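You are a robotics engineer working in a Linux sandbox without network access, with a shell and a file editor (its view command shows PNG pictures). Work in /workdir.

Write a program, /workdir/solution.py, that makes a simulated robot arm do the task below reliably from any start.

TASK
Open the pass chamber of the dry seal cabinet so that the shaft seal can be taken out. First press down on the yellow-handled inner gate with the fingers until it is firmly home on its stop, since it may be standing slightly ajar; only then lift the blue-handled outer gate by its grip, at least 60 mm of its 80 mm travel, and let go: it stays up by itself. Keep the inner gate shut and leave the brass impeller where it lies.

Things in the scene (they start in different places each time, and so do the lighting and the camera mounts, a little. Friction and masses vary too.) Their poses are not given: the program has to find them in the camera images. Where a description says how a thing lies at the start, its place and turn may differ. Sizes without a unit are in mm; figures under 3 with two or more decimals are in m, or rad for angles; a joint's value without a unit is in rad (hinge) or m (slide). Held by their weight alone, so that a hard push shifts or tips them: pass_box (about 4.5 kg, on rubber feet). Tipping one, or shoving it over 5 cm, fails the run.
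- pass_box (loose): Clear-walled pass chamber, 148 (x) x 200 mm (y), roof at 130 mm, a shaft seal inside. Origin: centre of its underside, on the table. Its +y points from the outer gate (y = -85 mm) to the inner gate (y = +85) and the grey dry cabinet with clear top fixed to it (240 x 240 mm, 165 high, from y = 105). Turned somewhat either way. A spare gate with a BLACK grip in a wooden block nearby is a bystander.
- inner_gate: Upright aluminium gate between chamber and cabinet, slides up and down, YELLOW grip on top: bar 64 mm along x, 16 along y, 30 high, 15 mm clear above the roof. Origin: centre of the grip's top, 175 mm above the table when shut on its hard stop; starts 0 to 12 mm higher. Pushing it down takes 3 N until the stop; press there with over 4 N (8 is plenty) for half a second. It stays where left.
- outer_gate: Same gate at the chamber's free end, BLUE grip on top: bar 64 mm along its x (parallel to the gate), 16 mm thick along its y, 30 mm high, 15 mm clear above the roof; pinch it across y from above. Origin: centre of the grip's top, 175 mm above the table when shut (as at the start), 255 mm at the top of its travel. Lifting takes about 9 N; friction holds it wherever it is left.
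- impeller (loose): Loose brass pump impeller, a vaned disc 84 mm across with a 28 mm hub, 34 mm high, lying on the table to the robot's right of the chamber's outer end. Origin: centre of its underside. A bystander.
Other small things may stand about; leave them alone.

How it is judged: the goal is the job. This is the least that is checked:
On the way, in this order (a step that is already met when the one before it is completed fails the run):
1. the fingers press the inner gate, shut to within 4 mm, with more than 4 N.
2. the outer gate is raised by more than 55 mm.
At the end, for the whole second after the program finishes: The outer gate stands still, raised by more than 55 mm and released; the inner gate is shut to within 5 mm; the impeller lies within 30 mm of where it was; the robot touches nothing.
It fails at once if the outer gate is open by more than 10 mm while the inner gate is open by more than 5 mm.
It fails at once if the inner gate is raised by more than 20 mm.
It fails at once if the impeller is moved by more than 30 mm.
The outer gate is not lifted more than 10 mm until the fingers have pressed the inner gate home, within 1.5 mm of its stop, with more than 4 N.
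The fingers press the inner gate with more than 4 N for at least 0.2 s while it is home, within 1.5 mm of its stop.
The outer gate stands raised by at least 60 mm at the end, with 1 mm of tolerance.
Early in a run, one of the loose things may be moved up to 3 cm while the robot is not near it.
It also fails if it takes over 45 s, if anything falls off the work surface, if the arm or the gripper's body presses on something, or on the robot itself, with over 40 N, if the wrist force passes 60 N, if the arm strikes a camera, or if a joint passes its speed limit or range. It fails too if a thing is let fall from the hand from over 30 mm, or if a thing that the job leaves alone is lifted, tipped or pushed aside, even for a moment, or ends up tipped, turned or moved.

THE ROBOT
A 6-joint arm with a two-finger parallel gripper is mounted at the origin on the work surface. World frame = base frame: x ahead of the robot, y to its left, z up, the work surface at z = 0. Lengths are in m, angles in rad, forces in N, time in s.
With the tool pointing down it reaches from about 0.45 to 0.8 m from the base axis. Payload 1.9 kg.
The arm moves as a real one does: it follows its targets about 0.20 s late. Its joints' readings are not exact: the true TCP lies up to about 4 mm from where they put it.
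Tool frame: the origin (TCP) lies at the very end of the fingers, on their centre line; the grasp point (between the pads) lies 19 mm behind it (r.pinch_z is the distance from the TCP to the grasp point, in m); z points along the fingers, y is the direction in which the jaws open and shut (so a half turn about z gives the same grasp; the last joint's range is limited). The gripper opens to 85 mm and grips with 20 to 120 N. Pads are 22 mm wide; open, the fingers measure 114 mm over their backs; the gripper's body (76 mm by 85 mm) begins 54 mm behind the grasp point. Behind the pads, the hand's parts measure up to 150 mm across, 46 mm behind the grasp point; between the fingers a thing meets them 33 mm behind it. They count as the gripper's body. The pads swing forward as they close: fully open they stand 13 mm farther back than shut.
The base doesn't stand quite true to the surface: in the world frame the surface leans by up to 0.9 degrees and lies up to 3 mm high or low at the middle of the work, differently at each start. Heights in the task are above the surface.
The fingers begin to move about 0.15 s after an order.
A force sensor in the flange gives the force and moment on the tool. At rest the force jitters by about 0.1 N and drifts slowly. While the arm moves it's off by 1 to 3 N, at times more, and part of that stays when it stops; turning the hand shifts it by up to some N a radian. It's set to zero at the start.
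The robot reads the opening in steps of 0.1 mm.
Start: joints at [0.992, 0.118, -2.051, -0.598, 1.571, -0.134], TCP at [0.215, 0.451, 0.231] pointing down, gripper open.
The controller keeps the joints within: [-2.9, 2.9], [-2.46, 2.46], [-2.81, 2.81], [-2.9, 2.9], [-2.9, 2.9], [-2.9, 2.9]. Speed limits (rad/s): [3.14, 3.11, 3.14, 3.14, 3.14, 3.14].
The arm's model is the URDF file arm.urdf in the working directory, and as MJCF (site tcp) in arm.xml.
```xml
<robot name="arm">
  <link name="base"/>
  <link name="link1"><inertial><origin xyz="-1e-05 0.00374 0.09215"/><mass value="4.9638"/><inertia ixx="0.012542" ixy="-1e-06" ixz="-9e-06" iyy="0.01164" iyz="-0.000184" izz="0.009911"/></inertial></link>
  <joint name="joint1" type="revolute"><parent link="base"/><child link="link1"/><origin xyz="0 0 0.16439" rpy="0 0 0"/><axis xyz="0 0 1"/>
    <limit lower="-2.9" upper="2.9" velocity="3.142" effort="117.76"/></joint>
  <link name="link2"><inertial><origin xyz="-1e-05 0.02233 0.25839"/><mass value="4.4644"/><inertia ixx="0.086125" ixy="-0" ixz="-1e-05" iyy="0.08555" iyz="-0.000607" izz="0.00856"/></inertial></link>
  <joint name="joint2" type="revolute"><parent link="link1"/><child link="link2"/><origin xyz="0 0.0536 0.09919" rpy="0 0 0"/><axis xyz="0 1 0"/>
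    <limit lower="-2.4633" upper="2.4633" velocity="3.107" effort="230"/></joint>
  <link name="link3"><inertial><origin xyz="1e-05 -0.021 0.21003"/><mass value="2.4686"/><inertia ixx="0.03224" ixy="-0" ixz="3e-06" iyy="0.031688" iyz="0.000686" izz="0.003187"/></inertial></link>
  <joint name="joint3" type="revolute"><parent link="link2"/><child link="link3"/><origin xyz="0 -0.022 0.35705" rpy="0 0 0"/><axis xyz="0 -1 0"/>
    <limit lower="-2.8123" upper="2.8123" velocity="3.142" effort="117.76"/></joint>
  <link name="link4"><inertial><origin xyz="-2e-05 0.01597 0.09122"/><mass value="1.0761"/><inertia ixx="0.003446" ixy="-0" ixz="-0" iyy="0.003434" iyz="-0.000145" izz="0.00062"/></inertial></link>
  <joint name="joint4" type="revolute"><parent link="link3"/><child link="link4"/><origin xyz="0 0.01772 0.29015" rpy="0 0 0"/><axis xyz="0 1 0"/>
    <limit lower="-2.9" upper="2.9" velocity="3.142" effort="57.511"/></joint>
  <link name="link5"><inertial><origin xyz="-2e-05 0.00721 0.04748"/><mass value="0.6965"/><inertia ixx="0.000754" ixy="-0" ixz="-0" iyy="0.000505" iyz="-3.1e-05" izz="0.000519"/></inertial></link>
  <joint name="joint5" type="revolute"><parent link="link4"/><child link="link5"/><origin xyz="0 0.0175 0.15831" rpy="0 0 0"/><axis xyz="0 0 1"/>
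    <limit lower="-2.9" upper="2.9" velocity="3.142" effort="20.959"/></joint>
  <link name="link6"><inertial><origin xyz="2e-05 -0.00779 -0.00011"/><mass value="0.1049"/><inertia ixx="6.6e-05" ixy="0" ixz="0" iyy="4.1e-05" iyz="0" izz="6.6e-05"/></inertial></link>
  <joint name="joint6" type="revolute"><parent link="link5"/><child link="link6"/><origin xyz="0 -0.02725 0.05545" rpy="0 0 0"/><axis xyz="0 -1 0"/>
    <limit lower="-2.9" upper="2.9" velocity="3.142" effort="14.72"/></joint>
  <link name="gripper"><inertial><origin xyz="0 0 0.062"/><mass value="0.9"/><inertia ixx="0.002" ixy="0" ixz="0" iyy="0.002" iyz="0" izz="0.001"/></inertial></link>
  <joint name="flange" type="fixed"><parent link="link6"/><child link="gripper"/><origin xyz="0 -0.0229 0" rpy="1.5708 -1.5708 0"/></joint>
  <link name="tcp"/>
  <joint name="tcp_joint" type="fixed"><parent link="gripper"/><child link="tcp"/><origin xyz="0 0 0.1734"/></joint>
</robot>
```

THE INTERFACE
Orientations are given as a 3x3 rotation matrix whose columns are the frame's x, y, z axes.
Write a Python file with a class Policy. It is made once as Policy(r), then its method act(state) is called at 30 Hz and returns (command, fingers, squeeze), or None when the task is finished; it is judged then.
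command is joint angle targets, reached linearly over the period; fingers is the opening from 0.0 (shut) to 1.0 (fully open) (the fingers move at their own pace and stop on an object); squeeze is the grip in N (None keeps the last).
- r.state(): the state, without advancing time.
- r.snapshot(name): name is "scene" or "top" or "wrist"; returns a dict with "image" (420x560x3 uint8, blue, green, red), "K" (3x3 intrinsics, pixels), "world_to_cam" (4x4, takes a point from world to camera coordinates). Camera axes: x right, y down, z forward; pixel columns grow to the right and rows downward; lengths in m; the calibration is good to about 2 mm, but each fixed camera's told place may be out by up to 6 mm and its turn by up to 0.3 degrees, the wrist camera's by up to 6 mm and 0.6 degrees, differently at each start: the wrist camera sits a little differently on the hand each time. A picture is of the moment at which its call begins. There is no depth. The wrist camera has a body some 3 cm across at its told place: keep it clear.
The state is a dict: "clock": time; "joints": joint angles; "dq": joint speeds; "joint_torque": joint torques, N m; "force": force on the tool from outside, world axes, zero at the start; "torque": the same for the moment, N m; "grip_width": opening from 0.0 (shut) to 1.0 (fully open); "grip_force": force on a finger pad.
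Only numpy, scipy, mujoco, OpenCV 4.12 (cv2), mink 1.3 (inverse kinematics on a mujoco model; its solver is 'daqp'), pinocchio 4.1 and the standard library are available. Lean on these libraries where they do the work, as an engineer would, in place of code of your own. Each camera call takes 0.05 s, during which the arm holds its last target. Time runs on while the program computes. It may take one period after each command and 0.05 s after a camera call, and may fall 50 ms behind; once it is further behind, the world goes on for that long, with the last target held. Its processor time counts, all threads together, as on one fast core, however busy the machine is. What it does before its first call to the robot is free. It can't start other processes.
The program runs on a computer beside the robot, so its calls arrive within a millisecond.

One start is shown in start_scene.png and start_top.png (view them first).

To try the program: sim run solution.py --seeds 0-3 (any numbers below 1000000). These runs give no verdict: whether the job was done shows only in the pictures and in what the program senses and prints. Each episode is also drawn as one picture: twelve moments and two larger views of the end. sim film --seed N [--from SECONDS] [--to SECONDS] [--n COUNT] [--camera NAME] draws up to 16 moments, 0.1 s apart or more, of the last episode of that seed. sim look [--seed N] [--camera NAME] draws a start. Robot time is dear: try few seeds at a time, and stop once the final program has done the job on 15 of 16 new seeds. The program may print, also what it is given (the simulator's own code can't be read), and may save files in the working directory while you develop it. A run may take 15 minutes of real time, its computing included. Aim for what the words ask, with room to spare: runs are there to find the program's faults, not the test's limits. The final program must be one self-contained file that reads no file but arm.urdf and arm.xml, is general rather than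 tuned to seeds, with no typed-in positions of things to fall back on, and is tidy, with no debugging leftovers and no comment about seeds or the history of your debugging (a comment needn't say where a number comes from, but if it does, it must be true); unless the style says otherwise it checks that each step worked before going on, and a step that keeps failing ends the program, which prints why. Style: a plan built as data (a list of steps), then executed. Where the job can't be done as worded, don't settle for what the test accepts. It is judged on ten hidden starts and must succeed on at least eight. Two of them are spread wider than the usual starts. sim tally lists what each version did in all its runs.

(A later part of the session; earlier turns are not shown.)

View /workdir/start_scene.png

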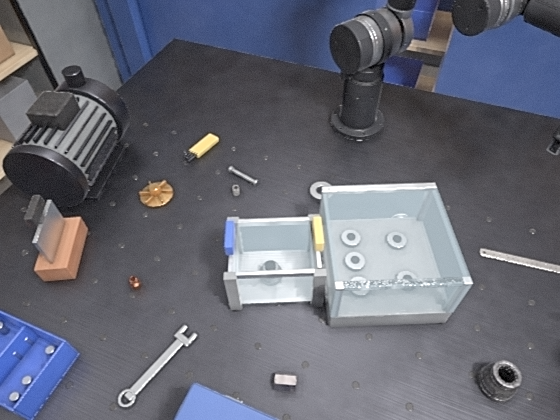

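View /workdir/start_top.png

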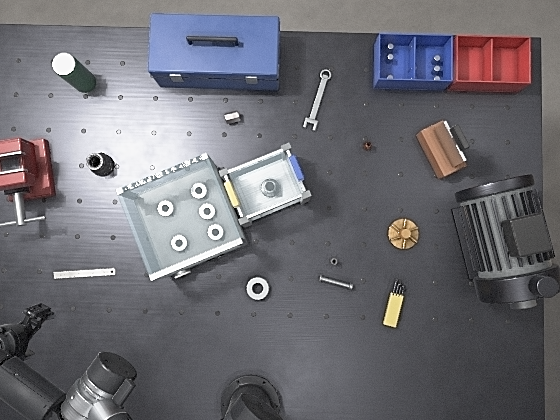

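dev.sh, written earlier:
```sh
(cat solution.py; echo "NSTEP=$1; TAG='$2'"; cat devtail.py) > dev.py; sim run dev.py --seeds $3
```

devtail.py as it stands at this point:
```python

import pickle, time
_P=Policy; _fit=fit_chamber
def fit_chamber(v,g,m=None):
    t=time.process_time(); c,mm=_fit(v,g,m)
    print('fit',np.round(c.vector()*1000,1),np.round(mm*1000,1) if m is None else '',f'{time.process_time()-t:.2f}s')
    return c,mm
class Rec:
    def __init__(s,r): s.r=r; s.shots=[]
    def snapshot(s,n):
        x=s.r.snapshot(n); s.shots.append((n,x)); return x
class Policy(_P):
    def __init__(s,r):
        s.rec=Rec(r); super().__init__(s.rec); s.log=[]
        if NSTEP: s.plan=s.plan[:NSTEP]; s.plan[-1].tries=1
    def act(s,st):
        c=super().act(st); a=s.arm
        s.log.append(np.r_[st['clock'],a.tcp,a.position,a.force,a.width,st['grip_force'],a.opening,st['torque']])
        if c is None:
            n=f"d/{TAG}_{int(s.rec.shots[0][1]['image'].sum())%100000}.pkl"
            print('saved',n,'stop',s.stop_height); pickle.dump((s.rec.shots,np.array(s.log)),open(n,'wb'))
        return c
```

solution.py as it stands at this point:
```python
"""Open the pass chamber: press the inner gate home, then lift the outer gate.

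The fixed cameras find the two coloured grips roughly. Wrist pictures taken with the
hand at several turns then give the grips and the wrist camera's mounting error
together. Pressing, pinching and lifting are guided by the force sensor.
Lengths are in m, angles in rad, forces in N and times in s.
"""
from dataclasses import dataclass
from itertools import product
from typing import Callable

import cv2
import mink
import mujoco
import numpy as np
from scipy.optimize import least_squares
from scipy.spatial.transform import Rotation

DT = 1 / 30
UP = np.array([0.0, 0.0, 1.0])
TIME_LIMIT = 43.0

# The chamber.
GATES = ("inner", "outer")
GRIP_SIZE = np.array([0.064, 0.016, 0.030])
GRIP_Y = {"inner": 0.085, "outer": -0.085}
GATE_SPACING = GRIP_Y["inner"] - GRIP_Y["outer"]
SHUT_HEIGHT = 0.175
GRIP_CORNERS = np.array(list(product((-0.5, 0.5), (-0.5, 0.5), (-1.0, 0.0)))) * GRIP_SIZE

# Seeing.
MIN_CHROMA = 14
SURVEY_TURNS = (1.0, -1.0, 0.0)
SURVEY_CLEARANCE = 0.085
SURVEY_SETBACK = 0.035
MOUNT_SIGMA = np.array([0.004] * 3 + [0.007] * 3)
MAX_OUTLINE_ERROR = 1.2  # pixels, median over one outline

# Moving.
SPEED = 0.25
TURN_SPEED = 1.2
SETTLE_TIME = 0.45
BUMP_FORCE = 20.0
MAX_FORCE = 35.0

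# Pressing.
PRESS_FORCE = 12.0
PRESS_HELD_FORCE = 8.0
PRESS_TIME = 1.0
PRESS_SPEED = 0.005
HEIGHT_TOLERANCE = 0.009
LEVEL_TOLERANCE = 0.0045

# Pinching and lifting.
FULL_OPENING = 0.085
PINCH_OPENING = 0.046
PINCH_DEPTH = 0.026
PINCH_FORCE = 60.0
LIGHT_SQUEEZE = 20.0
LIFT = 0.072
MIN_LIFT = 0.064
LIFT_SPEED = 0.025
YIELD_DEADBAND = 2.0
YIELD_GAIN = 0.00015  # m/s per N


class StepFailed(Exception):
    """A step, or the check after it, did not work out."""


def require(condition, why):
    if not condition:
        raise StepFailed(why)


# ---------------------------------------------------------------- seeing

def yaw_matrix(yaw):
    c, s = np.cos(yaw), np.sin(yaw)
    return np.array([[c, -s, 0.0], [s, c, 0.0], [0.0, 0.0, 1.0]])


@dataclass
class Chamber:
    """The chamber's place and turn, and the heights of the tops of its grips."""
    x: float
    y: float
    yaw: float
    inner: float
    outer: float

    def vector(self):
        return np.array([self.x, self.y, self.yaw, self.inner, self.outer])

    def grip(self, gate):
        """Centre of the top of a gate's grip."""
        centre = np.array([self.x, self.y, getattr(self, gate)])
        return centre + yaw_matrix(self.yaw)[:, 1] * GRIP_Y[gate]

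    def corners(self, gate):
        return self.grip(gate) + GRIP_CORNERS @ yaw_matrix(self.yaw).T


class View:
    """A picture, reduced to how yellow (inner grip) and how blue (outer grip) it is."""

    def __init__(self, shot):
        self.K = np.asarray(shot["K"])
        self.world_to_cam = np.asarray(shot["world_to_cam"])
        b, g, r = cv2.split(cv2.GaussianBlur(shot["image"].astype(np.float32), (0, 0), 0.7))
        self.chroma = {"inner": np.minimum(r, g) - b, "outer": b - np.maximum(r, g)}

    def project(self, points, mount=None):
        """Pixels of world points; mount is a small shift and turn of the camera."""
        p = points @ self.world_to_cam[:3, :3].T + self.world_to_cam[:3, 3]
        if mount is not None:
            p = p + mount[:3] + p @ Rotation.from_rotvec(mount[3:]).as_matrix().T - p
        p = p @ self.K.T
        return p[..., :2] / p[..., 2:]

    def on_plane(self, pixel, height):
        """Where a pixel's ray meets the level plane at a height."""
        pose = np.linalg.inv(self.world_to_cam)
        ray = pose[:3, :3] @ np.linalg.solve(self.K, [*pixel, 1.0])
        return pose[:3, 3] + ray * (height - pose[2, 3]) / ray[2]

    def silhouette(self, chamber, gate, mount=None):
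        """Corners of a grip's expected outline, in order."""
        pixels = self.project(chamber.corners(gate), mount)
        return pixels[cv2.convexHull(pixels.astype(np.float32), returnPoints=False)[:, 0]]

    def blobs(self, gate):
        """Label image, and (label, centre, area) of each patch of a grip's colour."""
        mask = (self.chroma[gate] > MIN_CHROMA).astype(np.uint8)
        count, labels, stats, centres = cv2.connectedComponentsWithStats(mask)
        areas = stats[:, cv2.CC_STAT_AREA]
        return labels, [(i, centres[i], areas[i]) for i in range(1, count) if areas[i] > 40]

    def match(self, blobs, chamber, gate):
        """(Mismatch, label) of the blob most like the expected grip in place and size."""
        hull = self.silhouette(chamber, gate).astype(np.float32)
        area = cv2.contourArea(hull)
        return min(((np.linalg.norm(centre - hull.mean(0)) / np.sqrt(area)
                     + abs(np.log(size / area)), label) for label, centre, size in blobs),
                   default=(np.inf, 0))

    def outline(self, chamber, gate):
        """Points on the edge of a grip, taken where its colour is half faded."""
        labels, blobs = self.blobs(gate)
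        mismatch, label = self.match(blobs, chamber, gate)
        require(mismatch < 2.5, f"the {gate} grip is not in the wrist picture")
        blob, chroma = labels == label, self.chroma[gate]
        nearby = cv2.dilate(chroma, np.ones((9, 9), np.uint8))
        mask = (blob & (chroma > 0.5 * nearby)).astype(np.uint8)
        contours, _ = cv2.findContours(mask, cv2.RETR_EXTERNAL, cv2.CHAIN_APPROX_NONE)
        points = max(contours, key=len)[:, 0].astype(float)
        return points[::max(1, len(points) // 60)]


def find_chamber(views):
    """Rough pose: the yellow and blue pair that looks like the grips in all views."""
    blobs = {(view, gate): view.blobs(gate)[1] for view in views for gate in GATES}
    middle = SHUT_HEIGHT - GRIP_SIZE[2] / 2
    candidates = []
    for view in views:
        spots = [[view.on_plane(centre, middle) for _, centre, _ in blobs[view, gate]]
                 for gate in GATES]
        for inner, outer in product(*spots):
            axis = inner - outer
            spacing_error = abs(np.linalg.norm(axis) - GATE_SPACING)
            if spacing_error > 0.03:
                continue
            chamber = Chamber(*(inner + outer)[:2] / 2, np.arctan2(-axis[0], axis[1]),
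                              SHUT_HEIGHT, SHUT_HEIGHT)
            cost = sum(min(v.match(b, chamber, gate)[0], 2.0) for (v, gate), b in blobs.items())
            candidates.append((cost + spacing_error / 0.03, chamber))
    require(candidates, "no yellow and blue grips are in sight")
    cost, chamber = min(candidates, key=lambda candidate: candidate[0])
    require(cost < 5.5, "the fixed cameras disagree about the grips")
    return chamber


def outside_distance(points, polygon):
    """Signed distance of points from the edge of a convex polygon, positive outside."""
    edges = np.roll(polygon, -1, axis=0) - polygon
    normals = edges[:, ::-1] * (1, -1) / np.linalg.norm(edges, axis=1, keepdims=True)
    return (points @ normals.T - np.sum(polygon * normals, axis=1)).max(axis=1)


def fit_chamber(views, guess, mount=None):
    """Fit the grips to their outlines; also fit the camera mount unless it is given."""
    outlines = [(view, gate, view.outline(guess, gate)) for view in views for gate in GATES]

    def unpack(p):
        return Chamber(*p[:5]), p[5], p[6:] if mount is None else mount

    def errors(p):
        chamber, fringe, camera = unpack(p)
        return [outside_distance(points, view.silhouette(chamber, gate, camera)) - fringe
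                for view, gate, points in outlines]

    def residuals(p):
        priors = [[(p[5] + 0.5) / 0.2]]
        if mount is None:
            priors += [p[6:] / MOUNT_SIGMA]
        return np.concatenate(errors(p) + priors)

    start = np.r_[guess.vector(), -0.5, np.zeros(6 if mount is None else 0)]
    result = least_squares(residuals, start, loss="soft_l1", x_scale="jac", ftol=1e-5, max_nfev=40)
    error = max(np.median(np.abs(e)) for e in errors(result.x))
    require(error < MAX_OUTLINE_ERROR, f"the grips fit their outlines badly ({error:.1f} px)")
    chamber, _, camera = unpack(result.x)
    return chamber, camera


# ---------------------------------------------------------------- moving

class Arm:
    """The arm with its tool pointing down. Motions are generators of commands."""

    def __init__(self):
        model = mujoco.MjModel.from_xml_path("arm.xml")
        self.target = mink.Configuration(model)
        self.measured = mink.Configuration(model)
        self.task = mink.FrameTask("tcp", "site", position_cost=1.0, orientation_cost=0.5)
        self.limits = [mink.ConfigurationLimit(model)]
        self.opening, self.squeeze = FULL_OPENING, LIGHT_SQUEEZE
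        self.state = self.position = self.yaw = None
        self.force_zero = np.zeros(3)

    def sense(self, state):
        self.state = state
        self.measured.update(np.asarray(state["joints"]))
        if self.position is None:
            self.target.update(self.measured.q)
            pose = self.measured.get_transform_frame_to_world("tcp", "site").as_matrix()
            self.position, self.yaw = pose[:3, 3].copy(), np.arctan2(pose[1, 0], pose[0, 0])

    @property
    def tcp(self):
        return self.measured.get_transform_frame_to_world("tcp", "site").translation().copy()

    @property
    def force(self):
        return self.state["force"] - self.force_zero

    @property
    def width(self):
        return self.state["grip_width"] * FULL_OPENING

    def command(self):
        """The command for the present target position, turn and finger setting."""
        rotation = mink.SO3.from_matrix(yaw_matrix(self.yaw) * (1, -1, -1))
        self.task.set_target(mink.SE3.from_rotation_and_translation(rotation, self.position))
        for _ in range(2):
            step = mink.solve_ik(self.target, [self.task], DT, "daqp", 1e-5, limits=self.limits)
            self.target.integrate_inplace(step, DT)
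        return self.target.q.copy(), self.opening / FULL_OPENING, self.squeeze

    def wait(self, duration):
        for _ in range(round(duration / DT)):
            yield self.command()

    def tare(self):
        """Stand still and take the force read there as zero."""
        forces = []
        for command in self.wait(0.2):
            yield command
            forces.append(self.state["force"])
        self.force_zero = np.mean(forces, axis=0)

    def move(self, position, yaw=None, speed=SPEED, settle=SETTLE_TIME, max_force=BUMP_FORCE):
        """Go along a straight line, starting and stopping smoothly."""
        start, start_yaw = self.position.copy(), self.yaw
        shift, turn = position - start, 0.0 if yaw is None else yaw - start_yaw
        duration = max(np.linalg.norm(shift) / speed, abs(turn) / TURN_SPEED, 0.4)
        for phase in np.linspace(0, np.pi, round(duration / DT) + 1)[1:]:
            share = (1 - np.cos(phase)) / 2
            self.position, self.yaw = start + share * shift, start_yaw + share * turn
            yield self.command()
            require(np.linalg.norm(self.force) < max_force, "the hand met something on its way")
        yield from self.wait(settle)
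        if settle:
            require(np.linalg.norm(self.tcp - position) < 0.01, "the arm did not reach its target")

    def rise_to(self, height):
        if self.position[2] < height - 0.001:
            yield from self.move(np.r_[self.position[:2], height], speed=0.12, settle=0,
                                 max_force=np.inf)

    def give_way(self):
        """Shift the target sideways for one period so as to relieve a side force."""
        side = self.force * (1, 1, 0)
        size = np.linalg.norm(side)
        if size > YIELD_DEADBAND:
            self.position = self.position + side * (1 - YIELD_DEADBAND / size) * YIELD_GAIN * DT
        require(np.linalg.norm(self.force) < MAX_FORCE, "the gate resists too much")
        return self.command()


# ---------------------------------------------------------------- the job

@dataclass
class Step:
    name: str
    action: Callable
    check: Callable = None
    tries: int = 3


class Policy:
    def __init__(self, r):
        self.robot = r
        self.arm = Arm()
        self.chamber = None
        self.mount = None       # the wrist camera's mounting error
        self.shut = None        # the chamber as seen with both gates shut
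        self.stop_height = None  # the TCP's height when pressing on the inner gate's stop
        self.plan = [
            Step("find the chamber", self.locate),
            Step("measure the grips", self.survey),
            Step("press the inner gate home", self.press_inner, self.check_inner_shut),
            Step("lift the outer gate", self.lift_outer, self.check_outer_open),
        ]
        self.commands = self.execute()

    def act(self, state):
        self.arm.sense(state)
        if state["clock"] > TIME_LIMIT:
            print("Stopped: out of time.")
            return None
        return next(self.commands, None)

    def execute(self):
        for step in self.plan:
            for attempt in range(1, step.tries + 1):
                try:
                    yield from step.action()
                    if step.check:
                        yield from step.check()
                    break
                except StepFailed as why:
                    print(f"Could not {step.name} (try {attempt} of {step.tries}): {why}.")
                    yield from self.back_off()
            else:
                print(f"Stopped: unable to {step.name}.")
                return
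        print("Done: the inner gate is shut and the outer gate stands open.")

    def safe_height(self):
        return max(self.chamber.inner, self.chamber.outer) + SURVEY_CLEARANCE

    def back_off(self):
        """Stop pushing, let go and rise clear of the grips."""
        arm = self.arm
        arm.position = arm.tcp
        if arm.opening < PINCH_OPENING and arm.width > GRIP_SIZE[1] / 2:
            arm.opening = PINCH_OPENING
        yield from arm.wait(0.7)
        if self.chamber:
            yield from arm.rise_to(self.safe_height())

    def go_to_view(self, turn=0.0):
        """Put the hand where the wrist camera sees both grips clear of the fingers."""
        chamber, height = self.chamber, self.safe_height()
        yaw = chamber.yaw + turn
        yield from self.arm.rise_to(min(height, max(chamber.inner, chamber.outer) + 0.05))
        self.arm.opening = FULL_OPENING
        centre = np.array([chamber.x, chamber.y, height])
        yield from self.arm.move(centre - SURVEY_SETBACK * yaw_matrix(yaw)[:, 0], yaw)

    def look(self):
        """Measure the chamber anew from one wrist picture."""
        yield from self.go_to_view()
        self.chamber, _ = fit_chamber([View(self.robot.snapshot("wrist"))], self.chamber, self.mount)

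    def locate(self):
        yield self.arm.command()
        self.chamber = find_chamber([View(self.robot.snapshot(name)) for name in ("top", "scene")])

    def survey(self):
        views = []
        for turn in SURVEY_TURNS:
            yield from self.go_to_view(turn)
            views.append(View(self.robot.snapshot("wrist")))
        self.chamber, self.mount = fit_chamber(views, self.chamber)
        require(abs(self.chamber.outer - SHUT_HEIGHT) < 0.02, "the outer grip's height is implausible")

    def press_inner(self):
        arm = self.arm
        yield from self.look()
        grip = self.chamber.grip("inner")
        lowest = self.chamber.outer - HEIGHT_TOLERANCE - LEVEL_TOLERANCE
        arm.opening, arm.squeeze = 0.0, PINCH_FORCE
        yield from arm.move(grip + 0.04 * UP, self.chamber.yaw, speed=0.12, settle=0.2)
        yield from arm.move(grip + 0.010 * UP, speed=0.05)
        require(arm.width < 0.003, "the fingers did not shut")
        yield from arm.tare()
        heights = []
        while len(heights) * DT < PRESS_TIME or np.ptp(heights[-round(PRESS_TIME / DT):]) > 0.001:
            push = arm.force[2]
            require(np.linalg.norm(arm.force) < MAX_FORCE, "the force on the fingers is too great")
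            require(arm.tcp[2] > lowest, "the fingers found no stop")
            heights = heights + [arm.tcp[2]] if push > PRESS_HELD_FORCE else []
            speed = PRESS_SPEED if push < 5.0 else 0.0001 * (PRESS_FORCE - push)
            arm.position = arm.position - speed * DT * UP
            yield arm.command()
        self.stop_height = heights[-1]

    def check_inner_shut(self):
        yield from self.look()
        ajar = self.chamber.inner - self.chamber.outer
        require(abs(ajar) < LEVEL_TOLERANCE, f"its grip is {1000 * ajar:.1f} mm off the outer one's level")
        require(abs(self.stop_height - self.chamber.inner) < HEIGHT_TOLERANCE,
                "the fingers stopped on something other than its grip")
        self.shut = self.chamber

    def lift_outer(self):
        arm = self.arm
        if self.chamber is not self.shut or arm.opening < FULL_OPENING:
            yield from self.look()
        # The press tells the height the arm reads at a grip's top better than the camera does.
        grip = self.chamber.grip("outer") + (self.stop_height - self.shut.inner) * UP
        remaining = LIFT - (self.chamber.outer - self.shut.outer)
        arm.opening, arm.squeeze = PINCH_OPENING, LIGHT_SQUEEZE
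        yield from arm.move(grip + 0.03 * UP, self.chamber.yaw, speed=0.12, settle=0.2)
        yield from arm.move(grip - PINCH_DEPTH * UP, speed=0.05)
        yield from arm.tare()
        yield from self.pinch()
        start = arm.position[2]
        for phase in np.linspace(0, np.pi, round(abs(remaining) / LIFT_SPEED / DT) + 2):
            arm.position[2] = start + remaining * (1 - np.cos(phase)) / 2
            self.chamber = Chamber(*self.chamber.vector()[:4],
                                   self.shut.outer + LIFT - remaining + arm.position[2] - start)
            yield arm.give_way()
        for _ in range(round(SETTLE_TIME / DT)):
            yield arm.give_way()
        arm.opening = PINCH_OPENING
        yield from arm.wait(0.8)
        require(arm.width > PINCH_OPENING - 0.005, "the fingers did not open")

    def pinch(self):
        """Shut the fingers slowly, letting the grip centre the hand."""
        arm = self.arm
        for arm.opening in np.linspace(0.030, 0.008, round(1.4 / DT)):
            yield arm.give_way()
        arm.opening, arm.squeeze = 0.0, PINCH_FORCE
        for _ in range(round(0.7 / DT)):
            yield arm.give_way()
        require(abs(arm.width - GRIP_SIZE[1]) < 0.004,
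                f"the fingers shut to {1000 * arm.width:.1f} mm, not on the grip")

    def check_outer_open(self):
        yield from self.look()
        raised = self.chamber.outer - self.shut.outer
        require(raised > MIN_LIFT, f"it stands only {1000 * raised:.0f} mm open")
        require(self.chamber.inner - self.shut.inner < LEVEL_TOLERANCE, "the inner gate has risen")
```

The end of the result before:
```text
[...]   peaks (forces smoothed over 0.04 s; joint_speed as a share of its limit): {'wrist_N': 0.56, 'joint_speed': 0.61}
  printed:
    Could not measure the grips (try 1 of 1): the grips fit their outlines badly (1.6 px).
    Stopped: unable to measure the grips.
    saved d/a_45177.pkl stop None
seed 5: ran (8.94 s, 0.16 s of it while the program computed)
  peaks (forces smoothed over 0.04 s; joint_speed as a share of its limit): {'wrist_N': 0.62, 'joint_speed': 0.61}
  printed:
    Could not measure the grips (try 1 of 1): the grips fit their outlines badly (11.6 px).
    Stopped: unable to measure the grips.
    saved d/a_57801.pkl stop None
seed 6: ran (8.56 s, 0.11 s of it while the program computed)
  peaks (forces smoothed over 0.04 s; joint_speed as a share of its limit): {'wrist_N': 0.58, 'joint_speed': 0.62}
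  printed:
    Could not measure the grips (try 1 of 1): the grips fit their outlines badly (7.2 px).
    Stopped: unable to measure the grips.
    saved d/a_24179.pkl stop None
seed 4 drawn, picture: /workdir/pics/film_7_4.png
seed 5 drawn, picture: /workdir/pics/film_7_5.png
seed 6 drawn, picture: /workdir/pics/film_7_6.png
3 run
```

```bash
cd /workdir; cat > viz.py <<'E'
import pickle,sys,cv2,numpy as np,solution as S
rows=[]
S.MAX_OUTLINE_ERROR=99
for f in sys.argv[1:]:
    sh,log=pickle.load(open(f,'rb'))
    g=S.find_chamber([S.View(x) for n,x in sh[:2]])
    V=[S.View(x) for n,x in sh[2:5]]
    c,m=S.fit_chamber(V,g); print(g.vector().round(4),c.vector().round(4),m.round(4))
    row=[]
    for v,(n,x) in zip(V,sh[2:5]):
        im=x['image'].copy()
        for gate in S.GATES:
            cv2.polylines(im,[(v.silhouette(c,gate,m)*16).astype(np.int32)],True,(0,255,0),1,cv2.LINE_AA,4)
            P=v.outline(g,gate)
            print(round(np.median(abs(S.outside_distance(P,v.silhouette(c,gate,m))+.5)),2),end=' ')
            for p in P: im[int(p[1]),int(p[0])]=(0,0,255)
        row.append(im)
    print()
    rows.append(np.hstack(row))
cv2.imwrite('m.png',np.vstack(rows))
E
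python viz.py d/a_*
```

View /workdir/m.png

```text
[ 0.5122 -0.0072  0.0058  0.175   0.175 ] [ 0.5279 -0.012  -0.0261  0.1964  0.1729] [-0.0348  0.0138 -0.0004  0.051   0.128   0.0147]
6.68 2.67 1.25 1.01 6.28 5.96 
[ 0.5951 -0.1311 -0.2135  0.175   0.175 ] [ 0.615  -0.1394 -0.2035  0.184   0.1701] [-0.0086  0.0042  0.0011  0.0167  0.0401  0.0027]
3.16 2.33 1.89 2.67 2.15 4.11 
[ 0.6552 -0.0124  0.071   0.175   0.175 ] [0.6445 0.0026 0.1612 0.1632 0.1684] [ 0.0801  0.0601  0.0104  0.1936 -0.2598 -0.0009]
2.6 3.09 2.58 1.61 2.49 10.52
```

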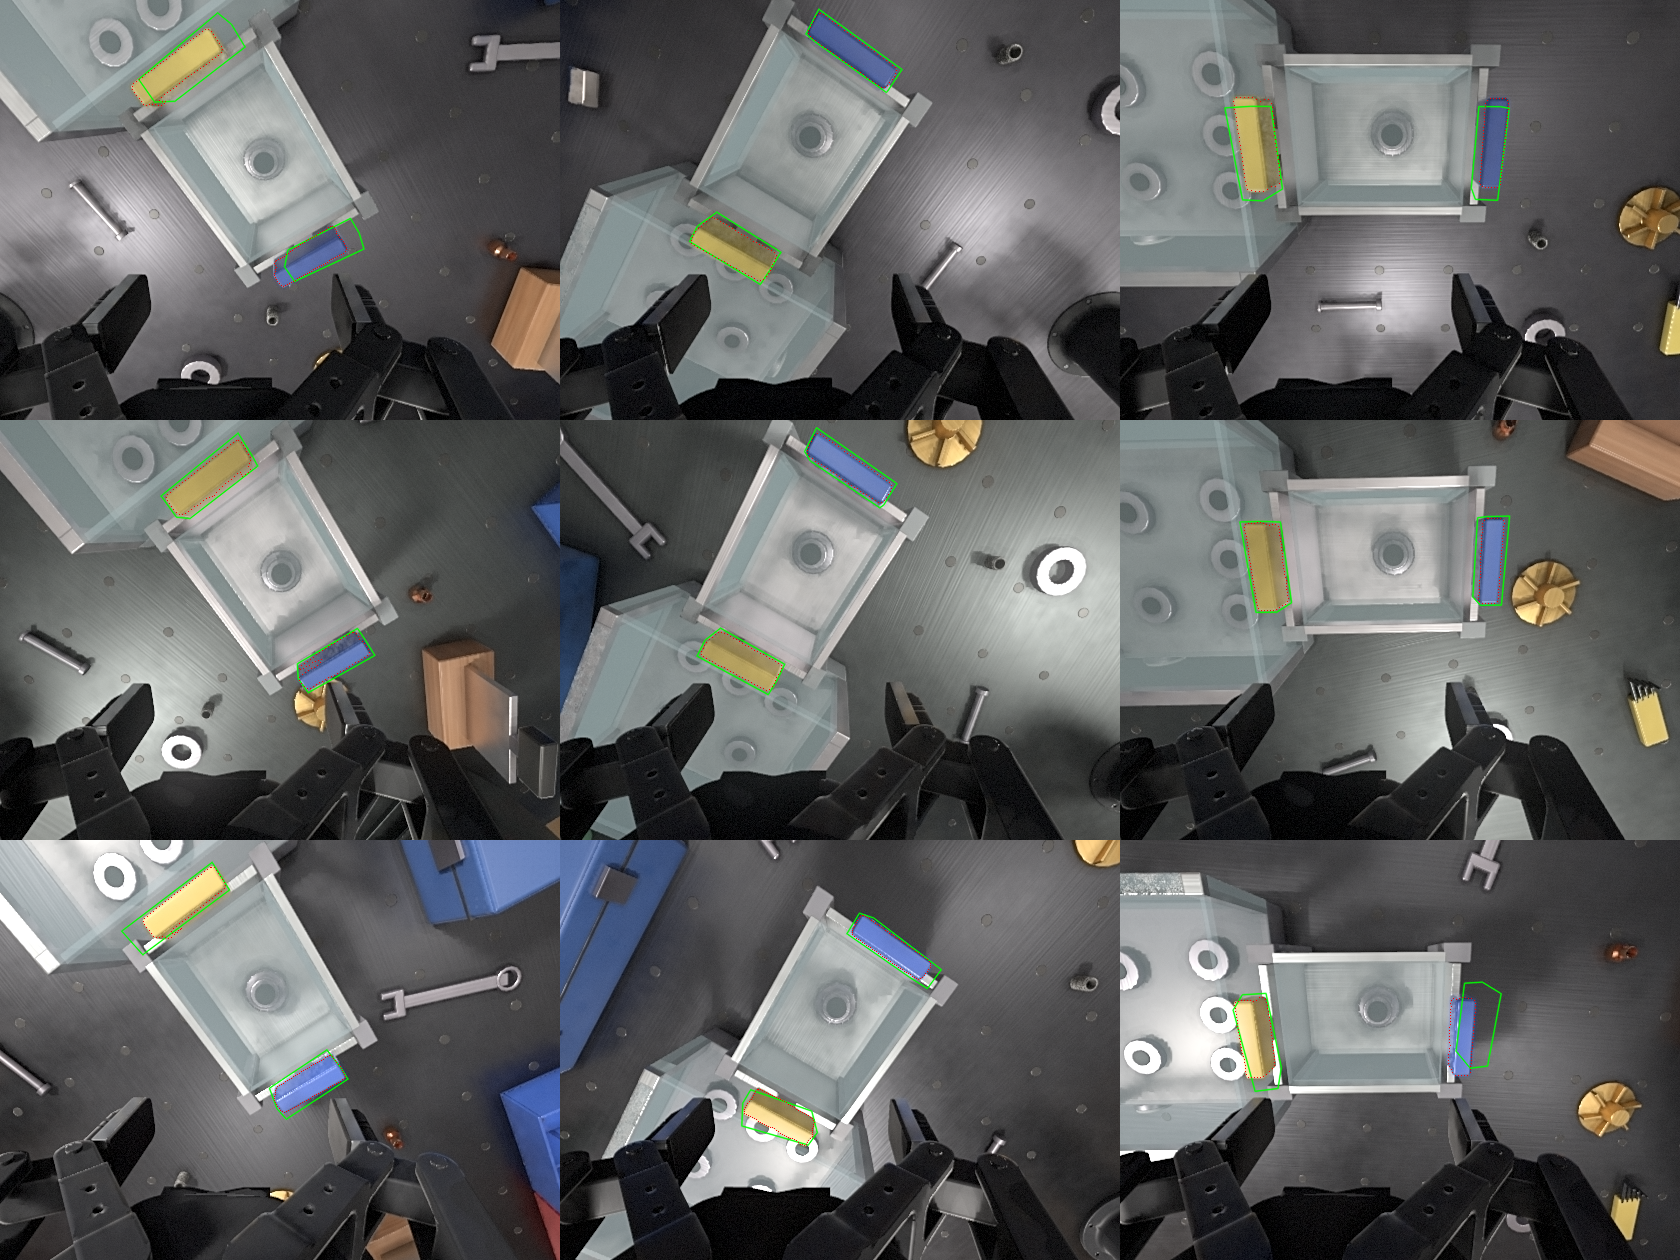

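```bash
cd /workdir; cat > t.py <<'E'
import pickle,sys,glob,numpy as np,solution as S
S.MAX_OUTLINE_ERROR=99
ls=S.least_squares
def L(f,x,**k):
    r=ls(f,x,x_scale=np.r_[.001,.001,.01,.001,.001,.3,[.001]*3,[.005]*3][:len(x)],ftol=1e-3)
    r2=ls(f,r.x,loss='soft_l1',x_scale=np.r_[.001,.001,.01,.001,.001,.3,[.001]*3,[.005]*3][:len(x)],ftol=1e-5);print(' nfev',r.nfev,r2.nfev,round(r2.cost),round(r2.x[5],2),end=' ');return r2
S.least_squares=L
for f in sorted(glob.glob('d/a_*')):
    sh,log=pickle.load(open(f,'rb'))
    g=S.find_chamber([S.View(x) for n,x in sh[:2]]);print(g.vector().round(4))
    V=[S.View(x) for n,x in sh[2:5]]
    for v in V: print(S.fit_chamber([v],g,np.zeros(6))[0].vector().round(4))
    c,m=S.fit_chamber(V,g); print(c.vector().round(4),m.round(4))
E
python t.py
```

```text
[ 0.5122 -0.0072  0.0058  0.175   0.175 ]
 nfev 4 5 129 -2.91 [ 0.5117 -0.0054  0.02    0.1863  0.1872]
 nfev 5 4 46 -2.58 [ 0.5318 -0.0099  0.0062  0.1955  0.1768]
 nfev 5 5 109 -3.85 [ 0.5334 -0.0154 -0.0037  0.2034  0.1715]
 nfev 6 24 1398 -1.62 [ 0.5279 -0.012  -0.0265  0.1963  0.1729] [-0.0349  0.0138 -0.0004  0.051   0.1282  0.0143]
[ 0.5951 -0.1311 -0.2135  0.175   0.175 ]
 nfev 5 5 139 -3.26 [ 0.6151 -0.1393 -0.1911  0.1807  0.173 ]
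 nfev 5 4 50 -2.51 [ 0.6139 -0.1404 -0.1877  0.182   0.1652]
 nfev 6 5 104 -3.67 [ 0.6138 -0.1442 -0.199   0.1904  0.161 ]
 nfev 6 9 283 -3.01 [ 0.615  -0.1394 -0.2035  0.184   0.1701] [-0.0086  0.0042  0.0011  0.0167  0.0401  0.0027]
[ 0.6552 -0.0124  0.071   0.175   0.175 ]
 nfev 5 5 100 -2.24 [ 0.6577 -0.0055  0.0884  0.1659  0.1754]
 nfev 6 4 24 -2.05 [ 0.6292 -0.0016  0.0781  0.1724  0.174 ]
 nfev 6 5 31 -2.12 [6.314e-01 2.000e-04 7.610e-02 1.720e-01 1.719e-01]
 nfev 9 20 1270 -2.44 [0.645  0.0028 0.1372 0.1954 0.2001] [ 0.0707  0.0453  0.0366  0.1998 -0.2461 -0.021 ]
```

```bash
cd /workdir; cat > z.py <<'E'
import pickle,sys,glob,cv2,numpy as np,solution as S
S.MAX_OUTLINE_ERROR=99
rows=[]
for f in sorted(glob.glob('d/a_*')):
    sh,log=pickle.load(open(f,'rb'))
    g=S.find_chamber([S.View(x) for n,x in sh[:2]])
    for gate in S.GATES:
      row=[]
      for n,x in sh[2:5]:
        v=S.View(x);c,m=S.fit_chamber([v],g,np.zeros(6))
        P=v.outline(g,gate);o=(P.mean(0)-[65,55]).astype(int)
        im=cv2.resize(cv2.getRectSubPix(x['image'],(131,111),(float(o[0]+65),float(o[1]+55))),None,fx=3,fy=3,interpolation=cv2.INTER_CUBIC)
        cv2.polylines(im,[((v.silhouette(c,gate,m)-o)*3+1).astype(np.int32)],True,(0,255,0),1)
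        for p in P: cv2.circle(im,tuple(((p-o)*3+1).astype(int).tolist()),1,(0,0,255),-1)
        row.append(im)
      rows.append(np.hstack(row))
cv2.imwrite('m.png',np.vstack(rows))
E
python z.py
```

View /workdir/m.png

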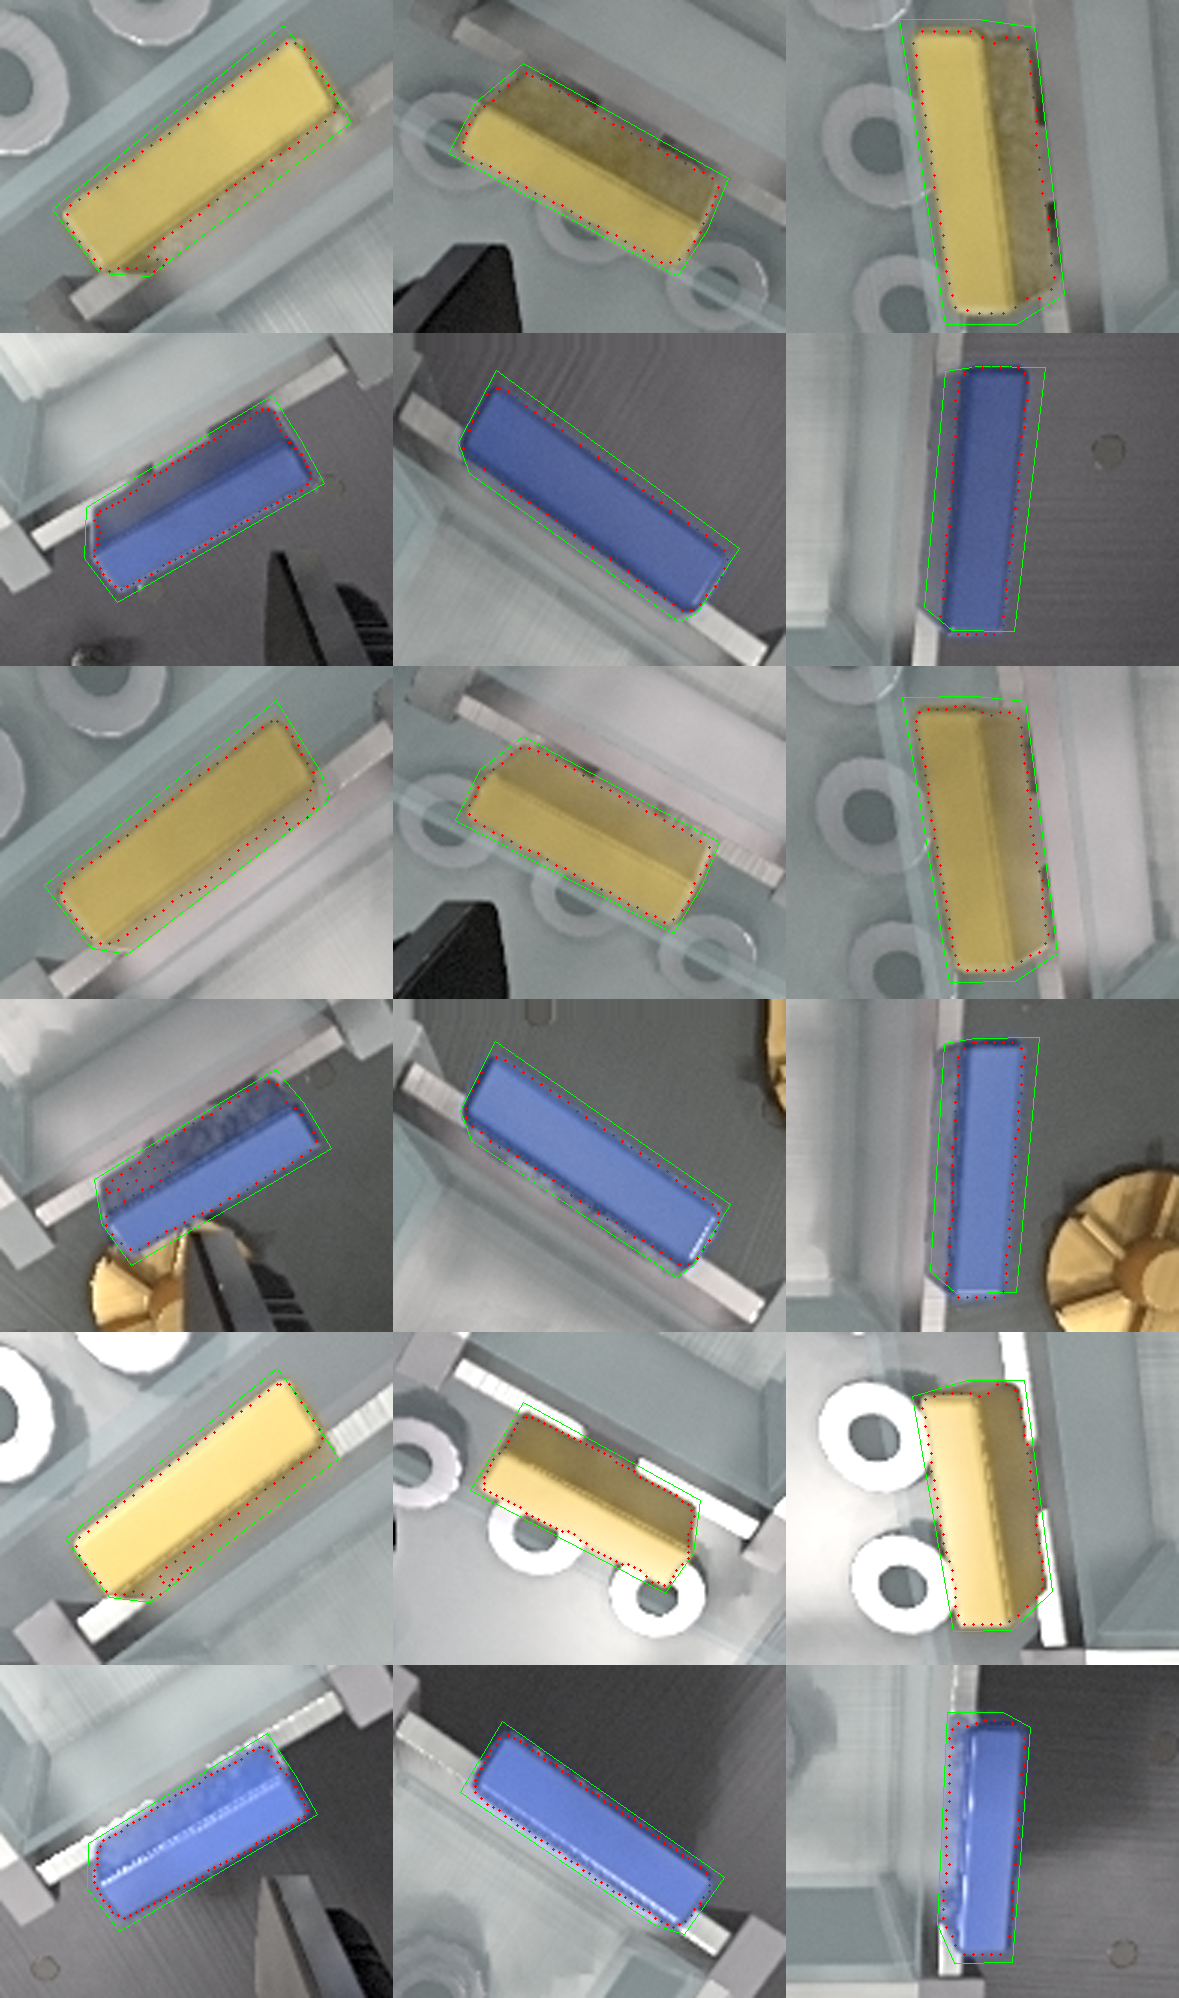

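```bash
cd /workdir; python - <<'E'
s=open('solution.py').read()
def R(a,b):
    global s
    assert s.count(a)==1,a
    s=s.replace(a,b)
R('''GRIP_CORNERS = np.array(list(product((-0.5, 0.5), (-0.5, 0.5), (-1.0, 0.0)))) * GRIP_SIZE
''','''GRIP_CORNERS = np.array(list(product((-0.5, 0.5), (-0.5, 0.5), (0.0, -1.0)))) * GRIP_SIZE
TOP_FACE = GRIP_CORNERS[:, 2] == 0
''')
R("p = p + mount[:3] + p @ Rotation.from_rotvec(mount[3:]).as_matrix().T - p","p = Rotation.from_rotvec(mount[3:]).apply(p) + mount[:3]")
R('''    def silhouette(self, chamber, gate, mount=None):
        """Corners of a grip's expected outline, in order."""
        pixels = self.project(chamber.corners(gate), mount)
        return pixels[cv2.convexHull(pixels.astype(np.float32), returnPoints=False)[:, 0]]

''','')
R("hull = self.silhouette(chamber, gate).astype(np.float32)","hull = cv2.convexHull(self.project(chamber.corners(gate)).astype(np.float32))[:, 0]")
R('''        return points[::max''','''        points = points[np.all((points > 0) & (points < np.array(mask.shape[::-1]) - 1), axis=1)]
        require(len(points) > 20, f"too little of the {gate} grip is in the wrist picture")
        return points[::max''')
a=s.index('def outside_distance');b=s.index('# ---------------------------------------------------------------- moving')
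s=s[:a]+'''def outside_distance(points, corners):
    """Signed distance of points from the convex hull of corners, positive outside."""
    polygon = corners[cv2.convexHull(corners.astype(np.float32), returnPoints=False)[:, 0]]
    edges = np.roll(polygon, -1, axis=0) - polygon
    normals = edges[:, ::-1] * (1, -1) / np.linalg.norm(edges, axis=1, keepdims=True)
    return (points @ normals.T - np.sum(polygon * normals, axis=1)).max(axis=1)


def outline_errors(points, corners, inset):
    """How far points lie outside a grip's silhouette or inside its top face.

    The glossy sides show their colour only in some light, so an outline may run
    anywhere between the two.
    """
    return (np.maximum(outside_distance(points, corners) + inset, 0)
            + np.minimum(outside_distance(points, corners[TOP_FACE]) + inset, 0))


def fit_chamber(views, guess, mount=None):
    """Fit the grips to their outlines; also fit the camera mount unless it is given."""
    outlines = [(view, gate, view.outline(guess, gate)) for view in views for gate in GATES]

    def unpack(p):
        return Chamber(*p[:5]), p[5], p[6:] if mount is None else mount

    def errors(p):
        chamber, inset, camera = unpack(p)
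        return [outline_errors(points, view.project(chamber.corners(gate), camera), inset)
                for view, gate, points in outlines]

    def residuals(p):
        priors = [[(p[5] - OUTLINE_INSET) / 0.2]]
        if mount is None:
            priors += [p[6:] / MOUNT_SIGMA]
        return np.concatenate(errors(p) + priors)

    p = np.r_[guess.vector(), OUTLINE_INSET, np.zeros(6 if mount is None else 0)]
    scale = np.r_[0.001, 0.001, 0.01, 0.003, 0.003, 1.0, MOUNT_SIGMA][:len(p)]
    for loss, tolerance in (("linear", 1e-2), ("soft_l1", 1e-4)):
        p = least_squares(residuals, p, loss=loss, x_scale=scale, ftol=tolerance, max_nfev=20).x
    chamber, _, camera = unpack(p)
    return chamber, camera, max(np.mean(np.abs(e)) for e in errors(p))


'''+s[b:]
R("MAX_OUTLINE_ERROR = 1.2  # pixels, median over one outline","OUTLINE_INSET = 1.0  # pixels by which a coloured patch falls short of the true edge\nMAX_OUTLINE_ERROR = 1.2  # pixels, mean over one outline")
open('solution.py','w').write(s)
E
cat > t.py <<'E'
import pickle,sys,glob,numpy as np,solution as S
ls=S.least_squares
def L(f,x,**k):
    r2=ls(f,x,**k);print(' nfev',r2.nfev,round(r2.cost),round(r2.x[5],2),end=' ');return r2
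S.least_squares=L
np.set_printoptions(suppress=True)
for f in sorted(glob.glob('d/a_*')):
    sh,log=pickle.load(open(f,'rb'))
    g=S.find_chamber([S.View(x) for n,x in sh[:2]]);print(g.vector().round(4))
    V=[S.View(x) for n,x in sh[2:5]]
    for v in V: c,m,e=S.fit_chamber([v],g,np.zeros(6));print(c.vector().round(4),round(e,2))
    for W in V,V[1:]: c,m,e=S.fit_chamber(W,g); print(c.vector().round(4),m.round(4),round(e,2))
E
python t.py
```

```text
[ 0.5122 -0.0072  0.0058  0.175   0.175 ]
 nfev 6 4 1.03  nfev 3 4 1.03 [ 0.5116 -0.008   0.0055  0.1894  0.1795] 0.13
 nfev 6 6 1.07  nfev 3 5 1.06 [ 0.5318 -0.0084  0.0038  0.1913  0.1777] 0.2
 nfev 6 5 0.97  nfev 3 4 0.96 [ 0.533  -0.0103  0.0035  0.1903  0.1779] 0.17
 nfev 5 3281 0.27  nfev 9 842 0.6 [ 0.5266 -0.0133 -0.0343  0.1946  0.1706] [-0.0374  0.02    0.0001  0.0734  0.1321  0.011 ] 4.77
 nfev 6 11 1.02  nfev 4 10 0.99 [ 0.5342 -0.0084  0.0042  0.1905  0.1775] [ 0.0018 -0.0006 -0.0002 -0.0081  0.0011  0.0001] 0.2
[ 0.5951 -0.1311 -0.2135  0.175   0.175 ]
 nfev 6 7 1.12  nfev 3 6 1.1 [ 0.6144 -0.1395 -0.1951  0.1763  0.1686] 0.18
 nfev 6 6 1.11  nfev 3 5 1.08 [ 0.6142 -0.1383 -0.192   0.1767  0.1684] 0.18
 nfev 7 5 1.05  nfev 3 4 1.05 [ 0.614  -0.139  -0.1937  0.1764  0.1681] 0.16
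 nfev 7 18 1.16  nfev 3 16 1.13 [ 0.6147 -0.1388 -0.1934  0.1765  0.1684] [ 0.0003 -0.      0.     -0.0027  0.0001  0.    ] 0.19
 nfev 7 11 1.11  nfev 3 10 1.09 [ 0.6146 -0.1388 -0.1927  0.1763  0.1684] [ 0.0002 -0.0004 -0.0001 -0.0044  0.0001  0.    ] 0.19
[ 0.6552 -0.0124  0.071   0.175   0.175 ]
 nfev 5 929 -2.04  nfev 16 252 -6.77 [0.6458 0.0232 0.1632 0.0526 0.276 ] 2.94
 nfev 8 10 1.08  nfev 3 8 1.07 [ 0.6287 -0.0018  0.0765  0.1709  0.1684] 0.19
 nfev 8 4 1.08  nfev 3 3 1.08 [ 0.6318 -0.0002  0.0738  0.171   0.1682] 0.15
 nfev 5 6006 -1.6  nfev 20 1123 -1.37 [ 0.6369 -0.0035  0.1884  0.0914  0.1356] [ 0.1709 -0.0391  0.0031 -0.1918 -0.565  -0.0025] 4.59
 nfev 8 13 1.14  nfev 4 12 1.14 [0.6287 0.0018 0.0762 0.1714 0.1689] [ 0.0013 -0.0026 -0.0007  0.0011  0.0033  0.0009] 0.19
```

```bash
cd /workdir; python - <<'E'
s=open('solution.py').read()
def R(a,b):
    global s
    assert s.count(a)==1,a
    s=s.replace(a,b)
R('''def outline_errors(''','''def silhouette_errors(points, corners, inset):
    return outside_distance(points, corners) + inset


def outline_errors(''')
R('''    return (np.maximum(outside_distance(points, corners) + inset, 0)
            + np.minimum(outside_distance(points, corners[TOP_FACE]) + inset, 0))''','''    return (np.maximum(silhouette_errors(points, corners, inset), 0)
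            + np.minimum(silhouette_errors(points, corners[TOP_FACE], inset), 0))''')
R('''    """Fit the grips to their outlines; also fit the camera mount unless it is given."""''','''    """Fit the grips to their outlines, and the camera mount too unless it is given.

    Returns the chamber, the mount and the mean error of the worst outline in pixels.
    """''')
R("def errors(p):","def errors(p, measure):")
R("return [outline_errors(points","return [measure(points")
R("def residuals(p):","def residuals(p, measure):")
R("np.concatenate(errors(p) + priors)","np.concatenate(errors(p, measure) + priors)")
R('''    for loss, tolerance in (("linear", 1e-2), ("soft_l1", 1e-4)):
        p = least_squares(residuals, p, loss=loss, x_scale=scale, ftol=tolerance, max_nfev=20).x''','''    for measure, loss in ((silhouette_errors, "linear"), (outline_errors, "soft_l1")):
        p = least_squares(residuals, p, args=(measure,), loss=loss, x_scale=scale,
                          ftol=1e-4, max_nfev=25).x''')
R("for e in errors(p))","for e in errors(p, outline_errors))")
R("MAX_OUTLINE_ERROR = 1.2","MAX_OUTLINE_ERROR = 0.8")
R("SURVEY_TURNS = (1.0, -1.0, 0.0)\nSURVEY_CLEARANCE = 0.085","SURVEY_TURNS = (0.9, -0.9, 0.0)\nSURVEY_CLEARANCE = 0.10")
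R('''        self.chamber, _ = fit_chamber([View(self.robot.snapshot("wrist"))], self.chamber, self.mount)
''','''        view = View(self.robot.snapshot("wrist"))
        chamber, _, error = fit_chamber([view], self.chamber, self.mount)
        require(error < MAX_OUTLINE_ERROR, f"the grips fit their outlines badly ({error:.1f} px)")
        self.chamber = chamber
''')
a=s.index('    def survey(');b=s.index('    def press_inner')
s=s[:a]+'''    def survey(self):
        """Take pictures turn by turn until a full set agrees, as the chamber may get moved."""
        views = deque(maxlen=len(SURVEY_TURNS))
        for turn in 2 * SURVEY_TURNS:
            yield from self.go_to_view(turn)
            views.append(View(self.robot.snapshot("wrist")))
            chamber, _, error = fit_chamber([views[-1]], self.chamber, np.zeros(6))
            if error < MAX_OUTLINE_ERROR:
                self.chamber = chamber
            if len(views) == views.maxlen:
                chamber, mount, error = fit_chamber(views, self.chamber)
                if error < MAX_OUTLINE_ERROR and np.all(np.abs(mount) < 3 * MOUNT_SIGMA):
                    self.chamber, self.mount = chamber, mount
                    return
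        raise StepFailed("the wrist pictures do not agree")

    def check_gates_down(self):
        yield self.arm.command()
        for gate in GATES:
            require(abs(getattr(self.chamber, gate) - SHUT_HEIGHT) < 0.03,
                    f"the {gate} grip is not at the height of a shut gate")

'''+s[b:]
R('self.survey),','self.survey, self.check_gates_down, tries=2),')
R("from dataclasses","from collections import deque\nfrom dataclasses")
open('solution.py','w').write(s)
s=open('devtail.py').read()
R("c,mm=_fit","c,mm,e=_fit");R("return c,mm","return c,mm,e");R("print('fit',","print('fit',len(v),round(e,2),")
s="\nnp.set_printoptions(suppress=True)"+s
open('devtail.py','w').write(s)
E
python t.py; bash dev.sh 0 b 6-7
```

```text
[ 0.5122 -0.0072  0.0058  0.175   0.175 ]
 nfev 4 273 2.94  nfev 9 4 1.03 [ 0.5116 -0.008   0.0055  0.1894  0.1795] 0.13
 nfev 6 75 2.33  nfev 6 5 1.05 [ 0.5318 -0.0083  0.0041  0.1912  0.1779] 0.2
 nfev 5 247 3.27  nfev 10 4 0.94 [ 0.533  -0.0102  0.0041  0.1901  0.1781] 0.16
 nfev 7 5630 2.39  nfev 16 842 0.6 [ 0.5266 -0.0133 -0.0336  0.1945  0.1708] [-0.0371  0.02    0.0001  0.0735  0.1306  0.011 ] 4.78
 nfev 7 256 2.85  nfev 14 10 0.99 [ 0.5343 -0.0083  0.0045  0.1904  0.1776] [ 0.0018 -0.0006 -0.0002 -0.0083  0.0011  0.0002] 0.2
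[ 0.5951 -0.1311 -0.2135  0.175   0.175 ]
 nfev 5 376 3.28  nfev 8 6 1.1 [ 0.6144 -0.1396 -0.1957  0.1766  0.1684] 0.18
 nfev 6 82 2.29  nfev 6 5 1.08 [ 0.6142 -0.1383 -0.192   0.1767  0.1684] 0.18
 nfev 6 225 3.19  nfev 10 4 1.05 [ 0.614  -0.139  -0.1937  0.1764  0.1681] 0.16
 nfev 6 623 3.2  nfev 11 16 1.13 [ 0.6147 -0.1388 -0.1934  0.1765  0.1684] [ 0.0003 -0.      0.     -0.0027  0.0001  0.    ] 0.19
 nfev 6 245 2.84  nfev 12 10 1.09 [ 0.6146 -0.1388 -0.1927  0.1763  0.1684] [ 0.0002 -0.0004 -0.0001 -0.0044  0.0001  0.    ] 0.19
[ 0.6552 -0.0124  0.071   0.175   0.175 ]
 nfev 5 198 2.39  nfev 8 3 1.02 [ 0.658  -0.0081  0.077   0.1702  0.1683] 0.13
 nfev 6 32 1.91  nfev 5 8 1.07 [ 0.6287 -0.0018  0.0765  0.1709  0.1684] 0.19
 nfev 7 46 2.0  nfev 6 3 1.08 [ 0.6318 -0.0002  0.0738  0.171   0.1682] 0.15
 nfev 9 6552 2.01  nfev 15 741 0.7 [0.6459 0.0015 0.1738 0.1587 0.1629] [ 0.0831  0.0552  0.0103  0.1714 -0.2794 -0.0015] 5.3
 nfev 7 65 2.03  nfev 6 12 1.17 [0.6287 0.0019 0.0763 0.1715 0.1691] [ 0.0012 -0.0026 -0.0007  0.0009  0.0035  0.001 ] 0.19
seed 6: ran (31.32 s, 0.24 s of it while the program computed)
  peaks (forces smoothed over 0.04 s; joint_speed as a share of its limit): {'wrist_N': 18.92, 'joint_speed': 0.62}
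  printed:
    fit 1 0.15 [511.3  -8.3   2.3 190.4 179.3]  0.05s
    fit 1 0.18 [532.   -8.5   3.7 191.5 177.8]  0.04s
    fit 1 0.16 [532.9 -10.5   1.8 190.9 177.7]  0.05s
    fit 3 2.18 [ 519.   -19.9 -371.9  192.7  182.2] [ -28.     2.1    2.1   27.7  110.9 -358.2] 0.30s
    fit 1 0.16 [534.9 -10.6   4.8 189.5 179.5]  0.05s
    fit 3 0.18 [534.5  -8.5   3.6 190.8 178.2] [ 1.9 -0.1  0.  -6.7 -0.2  0.1] 0.22s
    fit 1 0.13 [534.6  -8.7   0.5 190.8 177.4]  0.04s
    fit 1 0.13 [534.6  -8.6   3.4 179.3 177.5]  0.04s
    fit 1 0.14 [533.6  -8.1   1.4 180.1 249.7]  0.03s
    Done: the inner gate is shut and the outer gate stands open.
    saved d/b_24179.pkl stop 0.17570795460315494
seed 7: ran (27.48 s, 0.12 s of it while the program computed)
  peaks (forces smoothed over 0.04 s; joint_speed as a share of its limit): {'wrist_N': 18.81, 'joint_speed': 0.61}
  printed:
    fit 1 0.12 [ 523.8 -103.6  -80.4  178.5  174.6]  0.04s
    fit 1 0.17 [ 526.  -100.5  -81.1  179.9  173.6]  0.06s
    fit 1 0.15 [ 524.  -101.5  -83.1  178.9  174. ]  0.04s
    fit 3 0.17 [ 526.3 -103.   -81.6  179.2  173.7] [-1.2  1.3  0.4 -3.7  0.   0.4] 0.20s
    fit 1 0.14 [ 526.5 -103.   -82.1  179.1  173.6]  0.03s
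    fit 1 0.14 [ 526.3 -103.   -80.6  175.6  173.6]  0.03s
    fit 1 0.15 [ 525.  -102.3  -84.6  176.4  244.9]  0.04s
    Done: the inner gate is shut and the outer gate stands open.
    saved d/b_12732.pkl stop 0.17572474023985754
seed 6 drawn, picture: /workdir/pics/film_9_6.png
seed 7 drawn, picture: /workdir/pics/film_9_7.png
2 run
```

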